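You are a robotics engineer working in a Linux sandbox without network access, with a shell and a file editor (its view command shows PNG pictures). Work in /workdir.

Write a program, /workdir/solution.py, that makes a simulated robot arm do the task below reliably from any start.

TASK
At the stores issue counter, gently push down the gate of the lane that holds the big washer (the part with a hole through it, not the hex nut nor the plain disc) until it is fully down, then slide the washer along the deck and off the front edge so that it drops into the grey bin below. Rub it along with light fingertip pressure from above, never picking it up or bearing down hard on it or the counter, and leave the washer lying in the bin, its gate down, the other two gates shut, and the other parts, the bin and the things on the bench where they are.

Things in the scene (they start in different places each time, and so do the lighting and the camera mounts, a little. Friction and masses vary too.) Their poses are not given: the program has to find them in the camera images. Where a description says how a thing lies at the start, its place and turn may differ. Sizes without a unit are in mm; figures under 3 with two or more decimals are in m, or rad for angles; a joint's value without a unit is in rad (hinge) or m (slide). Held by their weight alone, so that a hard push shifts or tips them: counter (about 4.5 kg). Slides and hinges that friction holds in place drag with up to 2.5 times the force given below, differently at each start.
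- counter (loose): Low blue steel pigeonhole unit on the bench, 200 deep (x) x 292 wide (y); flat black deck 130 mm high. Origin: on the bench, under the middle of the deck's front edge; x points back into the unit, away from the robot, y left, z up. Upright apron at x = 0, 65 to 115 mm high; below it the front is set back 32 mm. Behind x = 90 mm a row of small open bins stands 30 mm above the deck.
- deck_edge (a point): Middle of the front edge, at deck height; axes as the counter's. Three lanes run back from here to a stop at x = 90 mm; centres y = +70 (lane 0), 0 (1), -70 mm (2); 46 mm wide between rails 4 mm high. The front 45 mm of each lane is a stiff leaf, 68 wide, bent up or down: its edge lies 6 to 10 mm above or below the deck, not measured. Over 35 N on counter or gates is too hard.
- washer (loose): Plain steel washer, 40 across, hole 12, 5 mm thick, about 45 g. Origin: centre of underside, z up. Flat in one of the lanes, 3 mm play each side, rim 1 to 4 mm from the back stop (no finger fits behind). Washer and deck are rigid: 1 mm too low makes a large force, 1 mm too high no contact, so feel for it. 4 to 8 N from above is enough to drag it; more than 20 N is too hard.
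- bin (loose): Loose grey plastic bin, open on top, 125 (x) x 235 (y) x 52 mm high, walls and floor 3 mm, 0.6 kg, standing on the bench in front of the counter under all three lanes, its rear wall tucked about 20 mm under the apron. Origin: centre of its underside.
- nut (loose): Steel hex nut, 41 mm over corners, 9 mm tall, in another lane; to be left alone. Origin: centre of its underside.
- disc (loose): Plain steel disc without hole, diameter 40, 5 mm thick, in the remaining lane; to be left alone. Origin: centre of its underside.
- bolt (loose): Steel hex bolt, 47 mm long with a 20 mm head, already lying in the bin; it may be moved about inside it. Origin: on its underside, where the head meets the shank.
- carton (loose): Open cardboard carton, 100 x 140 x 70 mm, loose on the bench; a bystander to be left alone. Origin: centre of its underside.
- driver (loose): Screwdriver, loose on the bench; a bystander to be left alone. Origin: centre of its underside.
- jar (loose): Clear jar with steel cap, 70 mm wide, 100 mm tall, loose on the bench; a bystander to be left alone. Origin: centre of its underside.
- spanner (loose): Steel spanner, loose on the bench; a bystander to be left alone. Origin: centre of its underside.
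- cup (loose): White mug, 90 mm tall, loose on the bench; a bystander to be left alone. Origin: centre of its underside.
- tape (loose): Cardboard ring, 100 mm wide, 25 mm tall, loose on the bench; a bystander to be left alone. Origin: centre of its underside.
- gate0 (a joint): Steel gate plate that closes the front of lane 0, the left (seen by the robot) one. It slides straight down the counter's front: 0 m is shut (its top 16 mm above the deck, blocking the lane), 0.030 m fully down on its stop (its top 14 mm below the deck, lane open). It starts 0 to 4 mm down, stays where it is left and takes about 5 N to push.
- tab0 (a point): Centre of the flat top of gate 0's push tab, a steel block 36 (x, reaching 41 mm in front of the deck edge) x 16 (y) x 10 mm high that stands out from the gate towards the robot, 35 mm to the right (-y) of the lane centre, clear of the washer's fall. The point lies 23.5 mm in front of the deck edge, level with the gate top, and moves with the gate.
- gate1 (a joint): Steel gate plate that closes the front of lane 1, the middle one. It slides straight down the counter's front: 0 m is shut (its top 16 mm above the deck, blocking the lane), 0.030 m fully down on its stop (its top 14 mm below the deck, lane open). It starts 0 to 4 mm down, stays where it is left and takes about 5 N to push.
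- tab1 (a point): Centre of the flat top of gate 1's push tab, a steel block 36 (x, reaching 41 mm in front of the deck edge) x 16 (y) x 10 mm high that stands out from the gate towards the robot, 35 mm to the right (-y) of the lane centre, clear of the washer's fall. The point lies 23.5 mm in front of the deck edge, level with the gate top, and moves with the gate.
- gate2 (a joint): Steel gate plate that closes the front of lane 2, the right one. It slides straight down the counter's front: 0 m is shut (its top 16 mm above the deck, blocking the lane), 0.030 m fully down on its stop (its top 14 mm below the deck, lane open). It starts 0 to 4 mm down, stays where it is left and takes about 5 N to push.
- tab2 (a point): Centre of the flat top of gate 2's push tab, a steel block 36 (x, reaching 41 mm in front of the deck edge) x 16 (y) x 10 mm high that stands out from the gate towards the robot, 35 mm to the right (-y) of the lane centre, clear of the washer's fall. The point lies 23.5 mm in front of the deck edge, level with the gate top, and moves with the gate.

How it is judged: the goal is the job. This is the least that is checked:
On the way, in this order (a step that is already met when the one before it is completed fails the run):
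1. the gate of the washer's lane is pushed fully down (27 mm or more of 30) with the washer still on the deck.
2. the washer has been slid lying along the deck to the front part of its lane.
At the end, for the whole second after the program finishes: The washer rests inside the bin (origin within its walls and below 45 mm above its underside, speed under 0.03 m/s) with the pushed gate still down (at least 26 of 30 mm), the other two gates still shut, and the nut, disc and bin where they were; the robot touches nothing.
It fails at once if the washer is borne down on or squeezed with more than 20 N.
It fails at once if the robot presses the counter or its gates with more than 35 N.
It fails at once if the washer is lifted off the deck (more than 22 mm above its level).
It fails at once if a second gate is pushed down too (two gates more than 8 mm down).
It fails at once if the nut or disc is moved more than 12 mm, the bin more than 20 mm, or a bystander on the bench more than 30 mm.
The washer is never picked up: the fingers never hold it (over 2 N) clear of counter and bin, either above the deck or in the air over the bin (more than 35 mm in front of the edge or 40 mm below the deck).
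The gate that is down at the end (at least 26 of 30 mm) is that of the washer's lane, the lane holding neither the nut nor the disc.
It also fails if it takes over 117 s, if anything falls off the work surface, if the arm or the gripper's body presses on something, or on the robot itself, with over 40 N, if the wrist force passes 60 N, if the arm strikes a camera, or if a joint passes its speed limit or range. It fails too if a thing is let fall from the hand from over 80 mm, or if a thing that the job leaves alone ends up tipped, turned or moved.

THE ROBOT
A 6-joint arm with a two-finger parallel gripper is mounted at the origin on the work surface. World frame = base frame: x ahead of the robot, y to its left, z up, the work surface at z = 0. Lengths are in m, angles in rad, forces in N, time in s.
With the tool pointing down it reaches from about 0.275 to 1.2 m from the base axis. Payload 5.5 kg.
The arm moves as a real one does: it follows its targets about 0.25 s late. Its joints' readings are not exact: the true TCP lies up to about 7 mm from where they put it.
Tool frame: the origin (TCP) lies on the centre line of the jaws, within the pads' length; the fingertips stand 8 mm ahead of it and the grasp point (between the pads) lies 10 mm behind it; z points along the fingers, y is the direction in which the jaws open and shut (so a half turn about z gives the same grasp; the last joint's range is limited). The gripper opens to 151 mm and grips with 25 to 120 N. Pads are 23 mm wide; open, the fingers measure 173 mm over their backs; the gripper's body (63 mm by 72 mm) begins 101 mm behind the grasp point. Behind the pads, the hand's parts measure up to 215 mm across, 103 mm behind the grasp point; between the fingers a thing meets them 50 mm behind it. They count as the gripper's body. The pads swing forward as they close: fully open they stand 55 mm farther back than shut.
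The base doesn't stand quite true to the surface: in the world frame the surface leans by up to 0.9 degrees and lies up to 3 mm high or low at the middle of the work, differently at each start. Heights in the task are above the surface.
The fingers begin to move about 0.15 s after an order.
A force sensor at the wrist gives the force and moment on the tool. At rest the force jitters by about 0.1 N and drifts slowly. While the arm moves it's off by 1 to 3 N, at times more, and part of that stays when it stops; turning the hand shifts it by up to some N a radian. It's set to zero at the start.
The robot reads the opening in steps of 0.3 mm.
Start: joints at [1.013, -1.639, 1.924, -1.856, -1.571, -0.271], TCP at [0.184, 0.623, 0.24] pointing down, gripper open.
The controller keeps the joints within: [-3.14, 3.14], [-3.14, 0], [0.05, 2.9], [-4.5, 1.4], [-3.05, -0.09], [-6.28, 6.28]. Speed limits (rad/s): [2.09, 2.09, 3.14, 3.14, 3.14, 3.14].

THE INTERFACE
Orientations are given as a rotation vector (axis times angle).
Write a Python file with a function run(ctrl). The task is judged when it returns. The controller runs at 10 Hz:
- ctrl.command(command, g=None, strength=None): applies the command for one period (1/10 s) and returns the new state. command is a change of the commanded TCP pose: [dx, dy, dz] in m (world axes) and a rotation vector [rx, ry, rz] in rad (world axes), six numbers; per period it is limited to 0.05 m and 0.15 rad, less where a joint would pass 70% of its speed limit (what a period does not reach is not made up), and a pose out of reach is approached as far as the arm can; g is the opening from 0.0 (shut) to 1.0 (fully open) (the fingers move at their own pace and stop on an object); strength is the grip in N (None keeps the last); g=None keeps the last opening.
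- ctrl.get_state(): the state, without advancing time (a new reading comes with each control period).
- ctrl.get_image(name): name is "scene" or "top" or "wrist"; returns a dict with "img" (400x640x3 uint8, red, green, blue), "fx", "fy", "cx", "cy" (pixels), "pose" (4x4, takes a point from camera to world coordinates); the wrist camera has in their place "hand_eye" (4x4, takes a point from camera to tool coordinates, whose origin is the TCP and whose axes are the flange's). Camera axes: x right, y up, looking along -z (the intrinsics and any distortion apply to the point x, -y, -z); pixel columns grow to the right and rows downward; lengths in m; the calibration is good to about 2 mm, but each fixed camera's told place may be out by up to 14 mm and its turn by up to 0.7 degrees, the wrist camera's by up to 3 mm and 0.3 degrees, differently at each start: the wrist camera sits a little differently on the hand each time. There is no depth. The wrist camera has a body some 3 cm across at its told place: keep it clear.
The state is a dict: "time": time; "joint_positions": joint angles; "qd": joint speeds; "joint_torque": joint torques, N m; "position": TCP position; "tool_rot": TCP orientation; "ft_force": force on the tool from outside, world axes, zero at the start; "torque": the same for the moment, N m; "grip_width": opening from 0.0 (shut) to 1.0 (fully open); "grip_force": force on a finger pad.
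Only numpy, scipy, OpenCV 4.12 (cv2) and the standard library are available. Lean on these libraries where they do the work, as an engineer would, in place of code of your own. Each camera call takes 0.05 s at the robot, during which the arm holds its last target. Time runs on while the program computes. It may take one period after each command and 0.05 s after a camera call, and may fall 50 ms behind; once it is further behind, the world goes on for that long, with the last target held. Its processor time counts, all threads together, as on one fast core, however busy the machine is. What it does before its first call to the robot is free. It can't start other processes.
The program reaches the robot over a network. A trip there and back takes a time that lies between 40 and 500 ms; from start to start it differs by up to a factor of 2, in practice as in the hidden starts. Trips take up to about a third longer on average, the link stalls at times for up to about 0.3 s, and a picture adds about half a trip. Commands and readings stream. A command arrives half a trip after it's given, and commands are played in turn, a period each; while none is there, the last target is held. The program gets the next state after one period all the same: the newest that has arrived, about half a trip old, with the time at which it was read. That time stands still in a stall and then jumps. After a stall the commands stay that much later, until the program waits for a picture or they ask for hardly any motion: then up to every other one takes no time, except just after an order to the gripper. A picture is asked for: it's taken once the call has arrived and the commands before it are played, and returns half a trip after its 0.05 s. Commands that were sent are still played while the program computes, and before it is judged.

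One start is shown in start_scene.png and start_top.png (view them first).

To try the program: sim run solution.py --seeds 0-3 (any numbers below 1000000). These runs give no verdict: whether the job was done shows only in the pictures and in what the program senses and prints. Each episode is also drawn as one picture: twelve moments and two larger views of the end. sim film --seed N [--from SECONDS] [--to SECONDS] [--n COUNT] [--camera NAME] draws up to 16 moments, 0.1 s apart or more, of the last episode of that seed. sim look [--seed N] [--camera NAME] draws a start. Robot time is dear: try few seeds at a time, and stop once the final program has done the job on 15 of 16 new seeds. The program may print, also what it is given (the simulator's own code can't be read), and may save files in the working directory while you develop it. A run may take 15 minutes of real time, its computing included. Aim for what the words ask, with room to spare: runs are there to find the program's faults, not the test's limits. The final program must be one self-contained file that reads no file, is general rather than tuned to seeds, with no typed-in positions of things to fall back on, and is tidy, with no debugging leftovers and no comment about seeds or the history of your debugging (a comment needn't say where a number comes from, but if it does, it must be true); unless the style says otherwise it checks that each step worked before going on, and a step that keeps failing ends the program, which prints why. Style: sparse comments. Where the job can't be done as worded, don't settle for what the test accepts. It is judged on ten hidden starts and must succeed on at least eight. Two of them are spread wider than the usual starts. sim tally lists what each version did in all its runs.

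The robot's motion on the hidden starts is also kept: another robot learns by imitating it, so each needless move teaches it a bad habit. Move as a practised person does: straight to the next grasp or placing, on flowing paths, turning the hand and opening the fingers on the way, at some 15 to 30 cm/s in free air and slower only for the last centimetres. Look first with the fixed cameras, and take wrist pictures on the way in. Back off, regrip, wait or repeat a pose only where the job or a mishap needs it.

View /workdir/start_scene.png

View /workdir/start_top.png

```bash
cd /workdir; ls -la; sim --help; sim run --help; sim look --help; sim film --help; nproc; python3 -V
```

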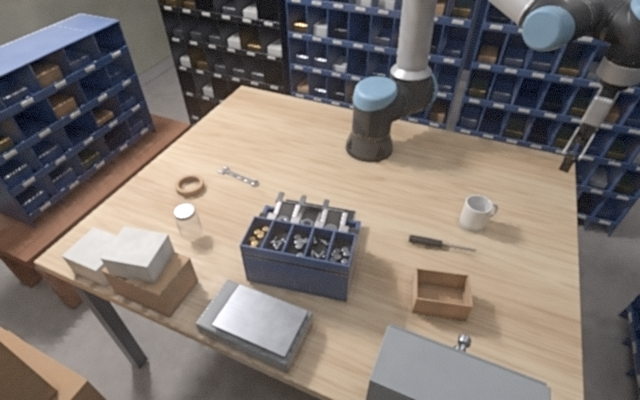

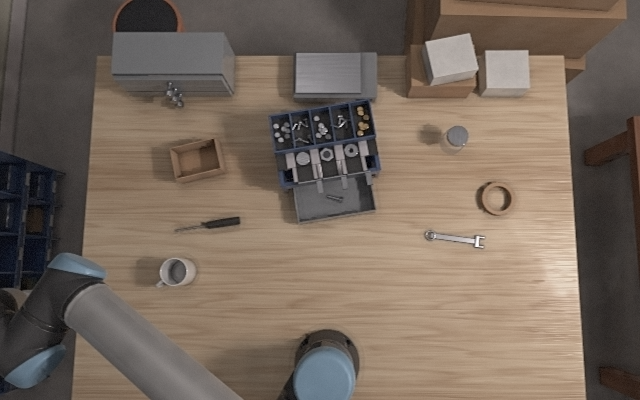

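```text
total 708
drwxr-xr-x  3 agent agent   4096 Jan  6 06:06 .
drwxr-xr-x 23 root  root    4096 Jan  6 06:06 ..
drwxr-xr-x  2 agent agent   4096 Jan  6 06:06 pics
-rw-r--r--  1 agent agent 384782 Jan  1  1970 start_scene.png
-rw-r--r--  1 agent agent 326358 Jan  1  1970 start_top.png
usage: sim [-h] {run,look,film,tally} ...

positional arguments:
  {run,look,film,tally}

options:
  -h, --help            show this help message and exit
usage: sim run [-h] [--seeds SEEDS] [--film] program

positional arguments:
  program

options:
  -h, --help     show this help message and exit
  --seeds SEEDS
  --film
usage: sim look [-h] [--seed SEED] [--camera CAMERA]

options:
  -h, --help       show this help message and exit
  --seed SEED
  --camera CAMERA
usage: sim film [-h] [--seed SEED] [--from START] [--to STOP] [--n N]
                [--camera CAMERA]

options:
  -h, --help       show this help message and exit
  --seed SEED
  --from START
  --to STOP
  --n N
  --camera CAMERA
4
Python 3.13.15
```

```bash
cd /workdir; for s in 1 2 3 4 5 6; do sim look --seed $s --camera top; done; sim look --seed 1 --camera wrist; ls -la pics; python3 -c "import cv2,scipy,numpy;print(cv2.__version__,scipy.__version__,numpy.__version__)"; python3 -c "import matplotlib"
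```

```text
picture: /workdir/pics/look_1.png
picture: /workdir/pics/look_2.png
picture: /workdir/pics/look_3.png
picture: /workdir/pics/look_4.png
picture: /workdir/pics/look_5.png
picture: /workdir/pics/look_6.png
picture: /workdir/pics/look_7.png
total 2284
drwxr-xr-x 2 agent agent   4096 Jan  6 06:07 .
drwxr-xr-x 3 agent agent   4096 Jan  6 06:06 ..
-rw-r--r-- 1 agent agent 327485 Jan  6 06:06 look_1.png
-rw-r--r-- 1 agent agent 332820 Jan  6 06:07 look_2.png
-rw-r--r-- 1 agent agent 328864 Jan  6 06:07 look_3.png
-rw-r--r-- 1 agent agent 331305 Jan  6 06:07 look_4.png
-rw-r--r-- 1 agent agent 332250 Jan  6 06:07 look_5.png
-rw-r--r-- 1 agent agent 326506 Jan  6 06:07 look_6.png
-rw-r--r-- 1 agent agent 339492 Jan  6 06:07 look_7.png
4.12.0 1.16.1 2.3.5
Traceback (most recent call last):
  File "<string>", line 1, in <module>
    import matplotlib
ModuleNotFoundError: No module named 'matplotlib'
```

```bash
cd /workdir; cat > m.py <<E
import cv2,numpy as np
ims=[cv2.imread(f'pics/look_{i}.png') for i in range(1,7)]
cv2.imwrite('a.png',np.vstack([np.hstack(ims[i:i+2]) for i in (0,2,4)]))
cr=[cv2.resize(i[70:260,220:440],None,fx=3,fy=3,interpolation=cv2.INTER_CUBIC) for i in ims]
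cv2.imwrite('b.png',np.vstack([np.hstack(cr[i:i+3]) for i in (0,3)]))
E
python3 m.py
```

View /workdir/a.png

View /workdir/b.png

View /workdir/pics/look_7.png

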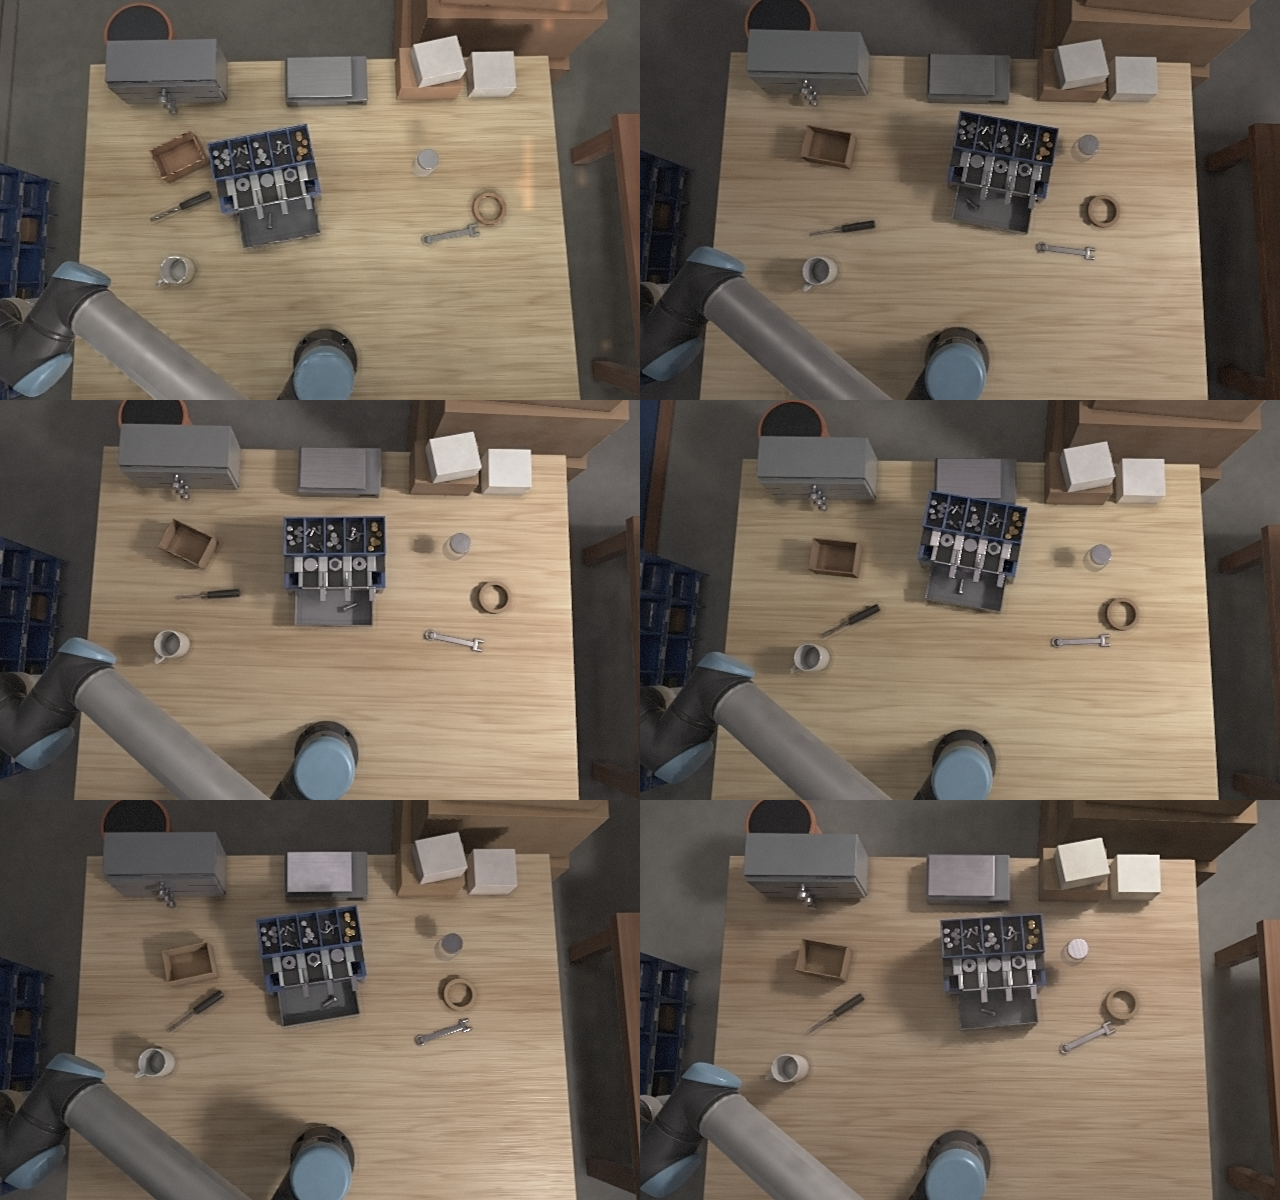

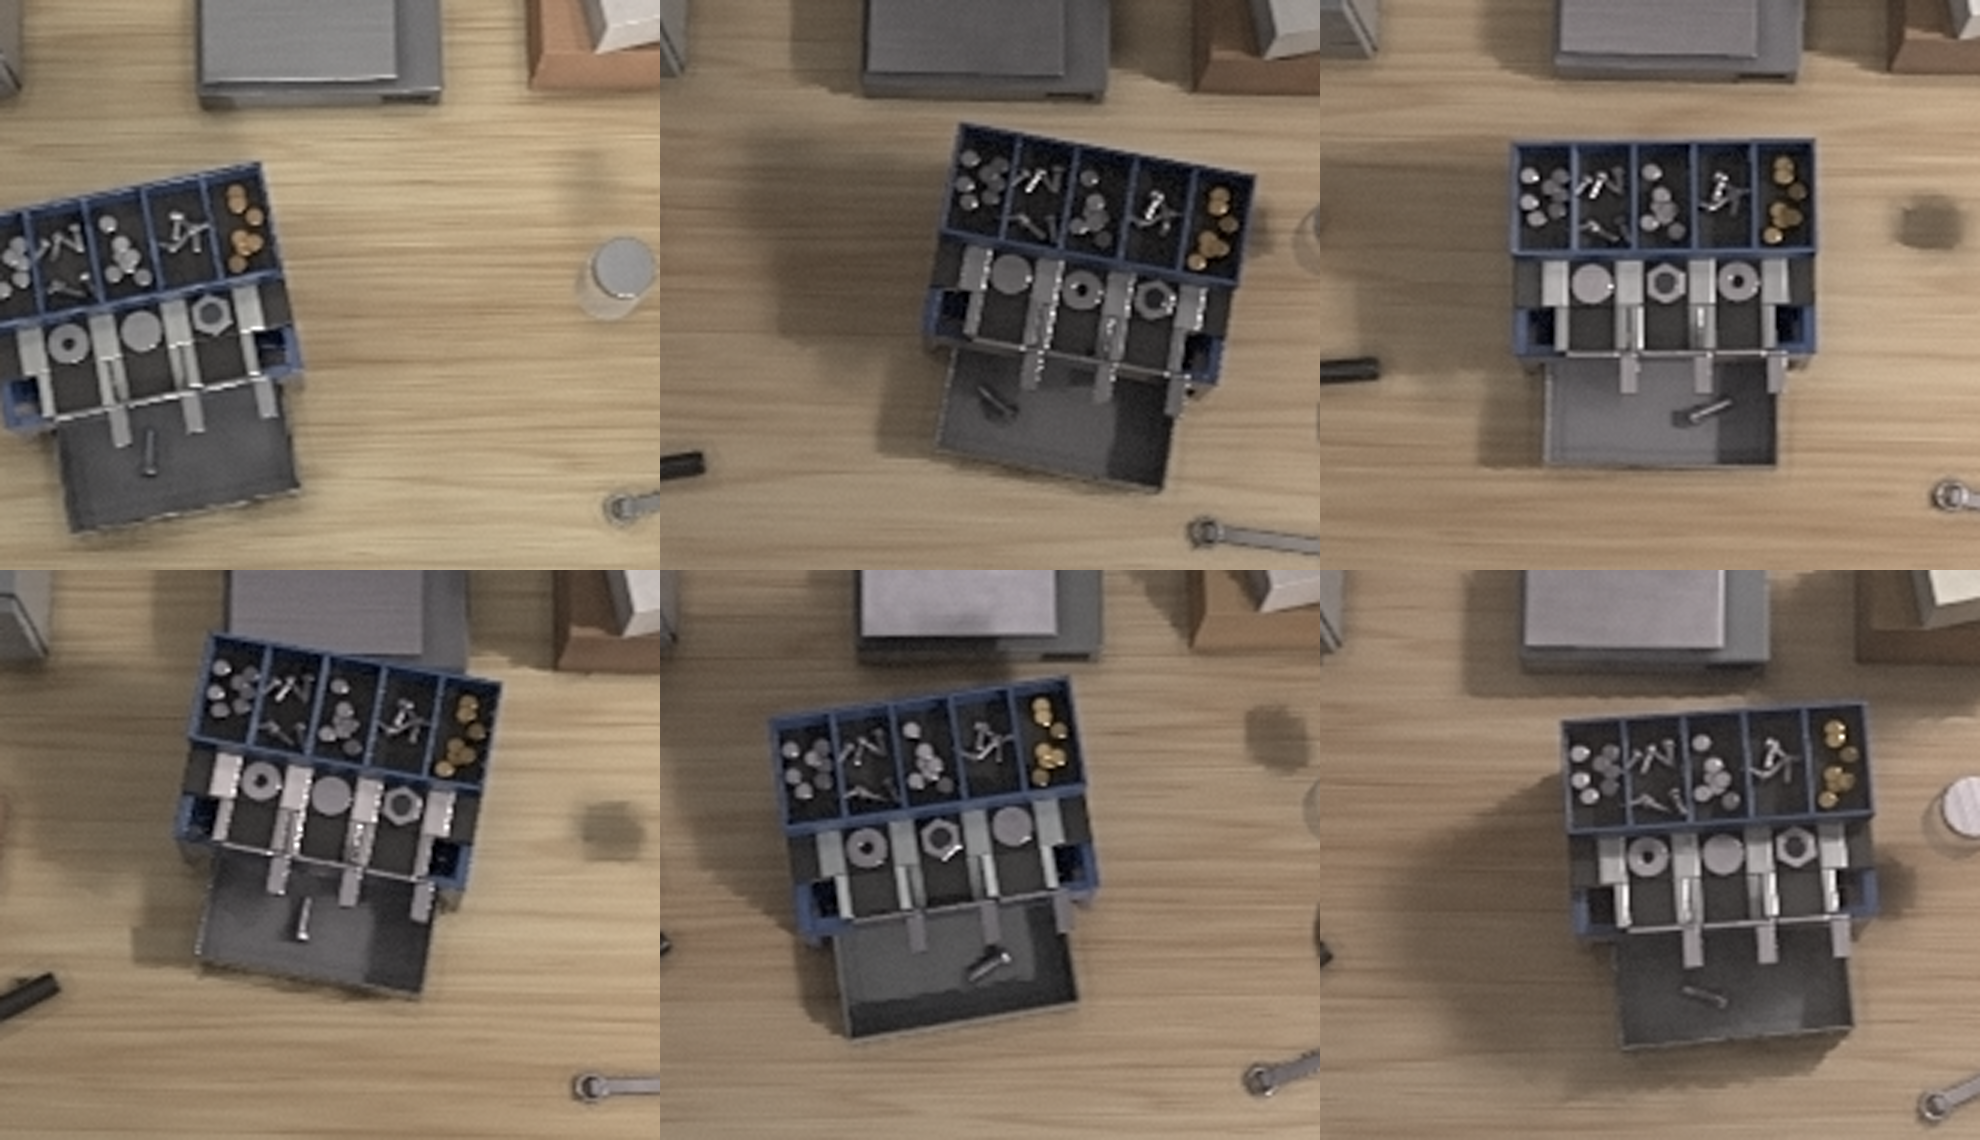

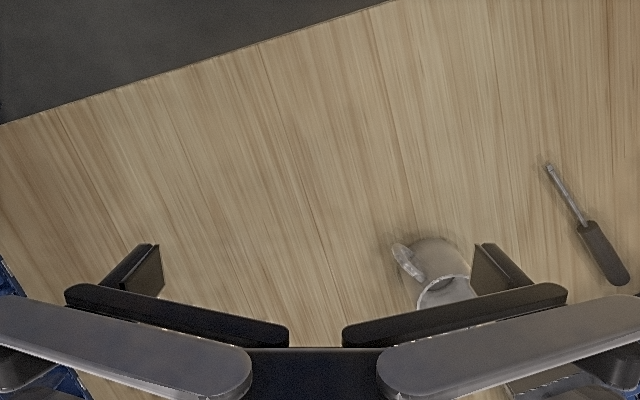

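```bash
cd /workdir; mkdir -p d; cat > p0.py <<E
import numpy as np,pickle,time
def run(ctrl):
    np.set_printoptions(precision=4,suppress=True)
    s=ctrl.get_state(); print(s)
    D={}
    for n in ('top','scene','wrist'):
        D[n]=ctrl.get_image(n); print(n,{k:v for k,v in D[n].items() if k!='img'}, ctrl.get_state()['time'])
    D['s']=s
    pickle.dump(D,open('d/p0_%d.pkl'%(time.time()*1000),'wb'))
E
time sim run p0.py --seeds 1-1; ls d
```

```text
seed 1: ran (2.13 s)
  peaks (forces smoothed over 0.04 s; joint_speed as a share of its limit): {'wrist_N': 0.04, 'joint_speed': 0.0}
  printed:
    {'time': 0.0, 'joint_positions': array([ 1.013 , -1.6387,  1.9242, -1.8563, -1.5708, -0.271 ]), 'qd': array([-0.0001,  0.0002, -0.0006, -0.0003,  0.0015,  0.001 ]), 'joint_torque': array([ -0.6512, -40.0687, -47.1635,  -4.5511,  -0.0111,   0.023 ]), 'position': array([0.1839, 0.6235, 0.24  ]), 'tool_rot': array([-2.5161, -1.8812, -0.    ]), 'ft_force': array([0., 0., 0.]), 'torque': array([0.0061, 0.004 , 0.0023]), 'grip_force': 0.0, 'grip_width': 0.9990716180371354}
    top {'fx': 503.471195086586, 'fy': 503.471195086586, 'cx': 328.95564395040105, 'cy': 195.38762259961925, 'pose': array([[-0.0198,  0.99  , -0.1395,  0.2677],
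           [-0.9998, -0.0209, -0.006 , -0.01  ],
           [-0.0089,  0.1394,  0.9902,  1.5532],
           [ 0.    ,  0.    ,  0.    ,  1.    ]])} 0.2
    scene {'fx': 398.45531022573033, 'fy': 398.45531022573033, 'cx': 312.41507581159254, 'cy': 199.43151414581772, 'pose': array([[-0.3873, -0.6348,  0.6686,  1.276 ],
           [ 0.9219, -0.2774,  0.2706,  0.3208],
           [ 0.0136,  0.7211,  0.6927,  0.9199],
           [ 0.    ,  0.    ,  0.    ,  1.    ]])} 0.475
    wrist {'fx': 385.11990972321337, 'fy': 385.11990972321337, 'cx': 320.51778200070385, 'cy': 201.6218144091151, 'hand_eye': array([[ 0.0003,  0.9417,  0.3364,  0.0916],
           [ 1.    , -0.0007,  0.0009, -0.0004],
           [ 0.0011,  0.3364, -0.9417, -0.2148],
           [ 0.    ,  0.    ,  0.    ,  1.    ]])} 0.75
1 run
p0_1799215689521.pkl

real	0m10.419s
user	0m0.079s
sys	0m0.040s
```

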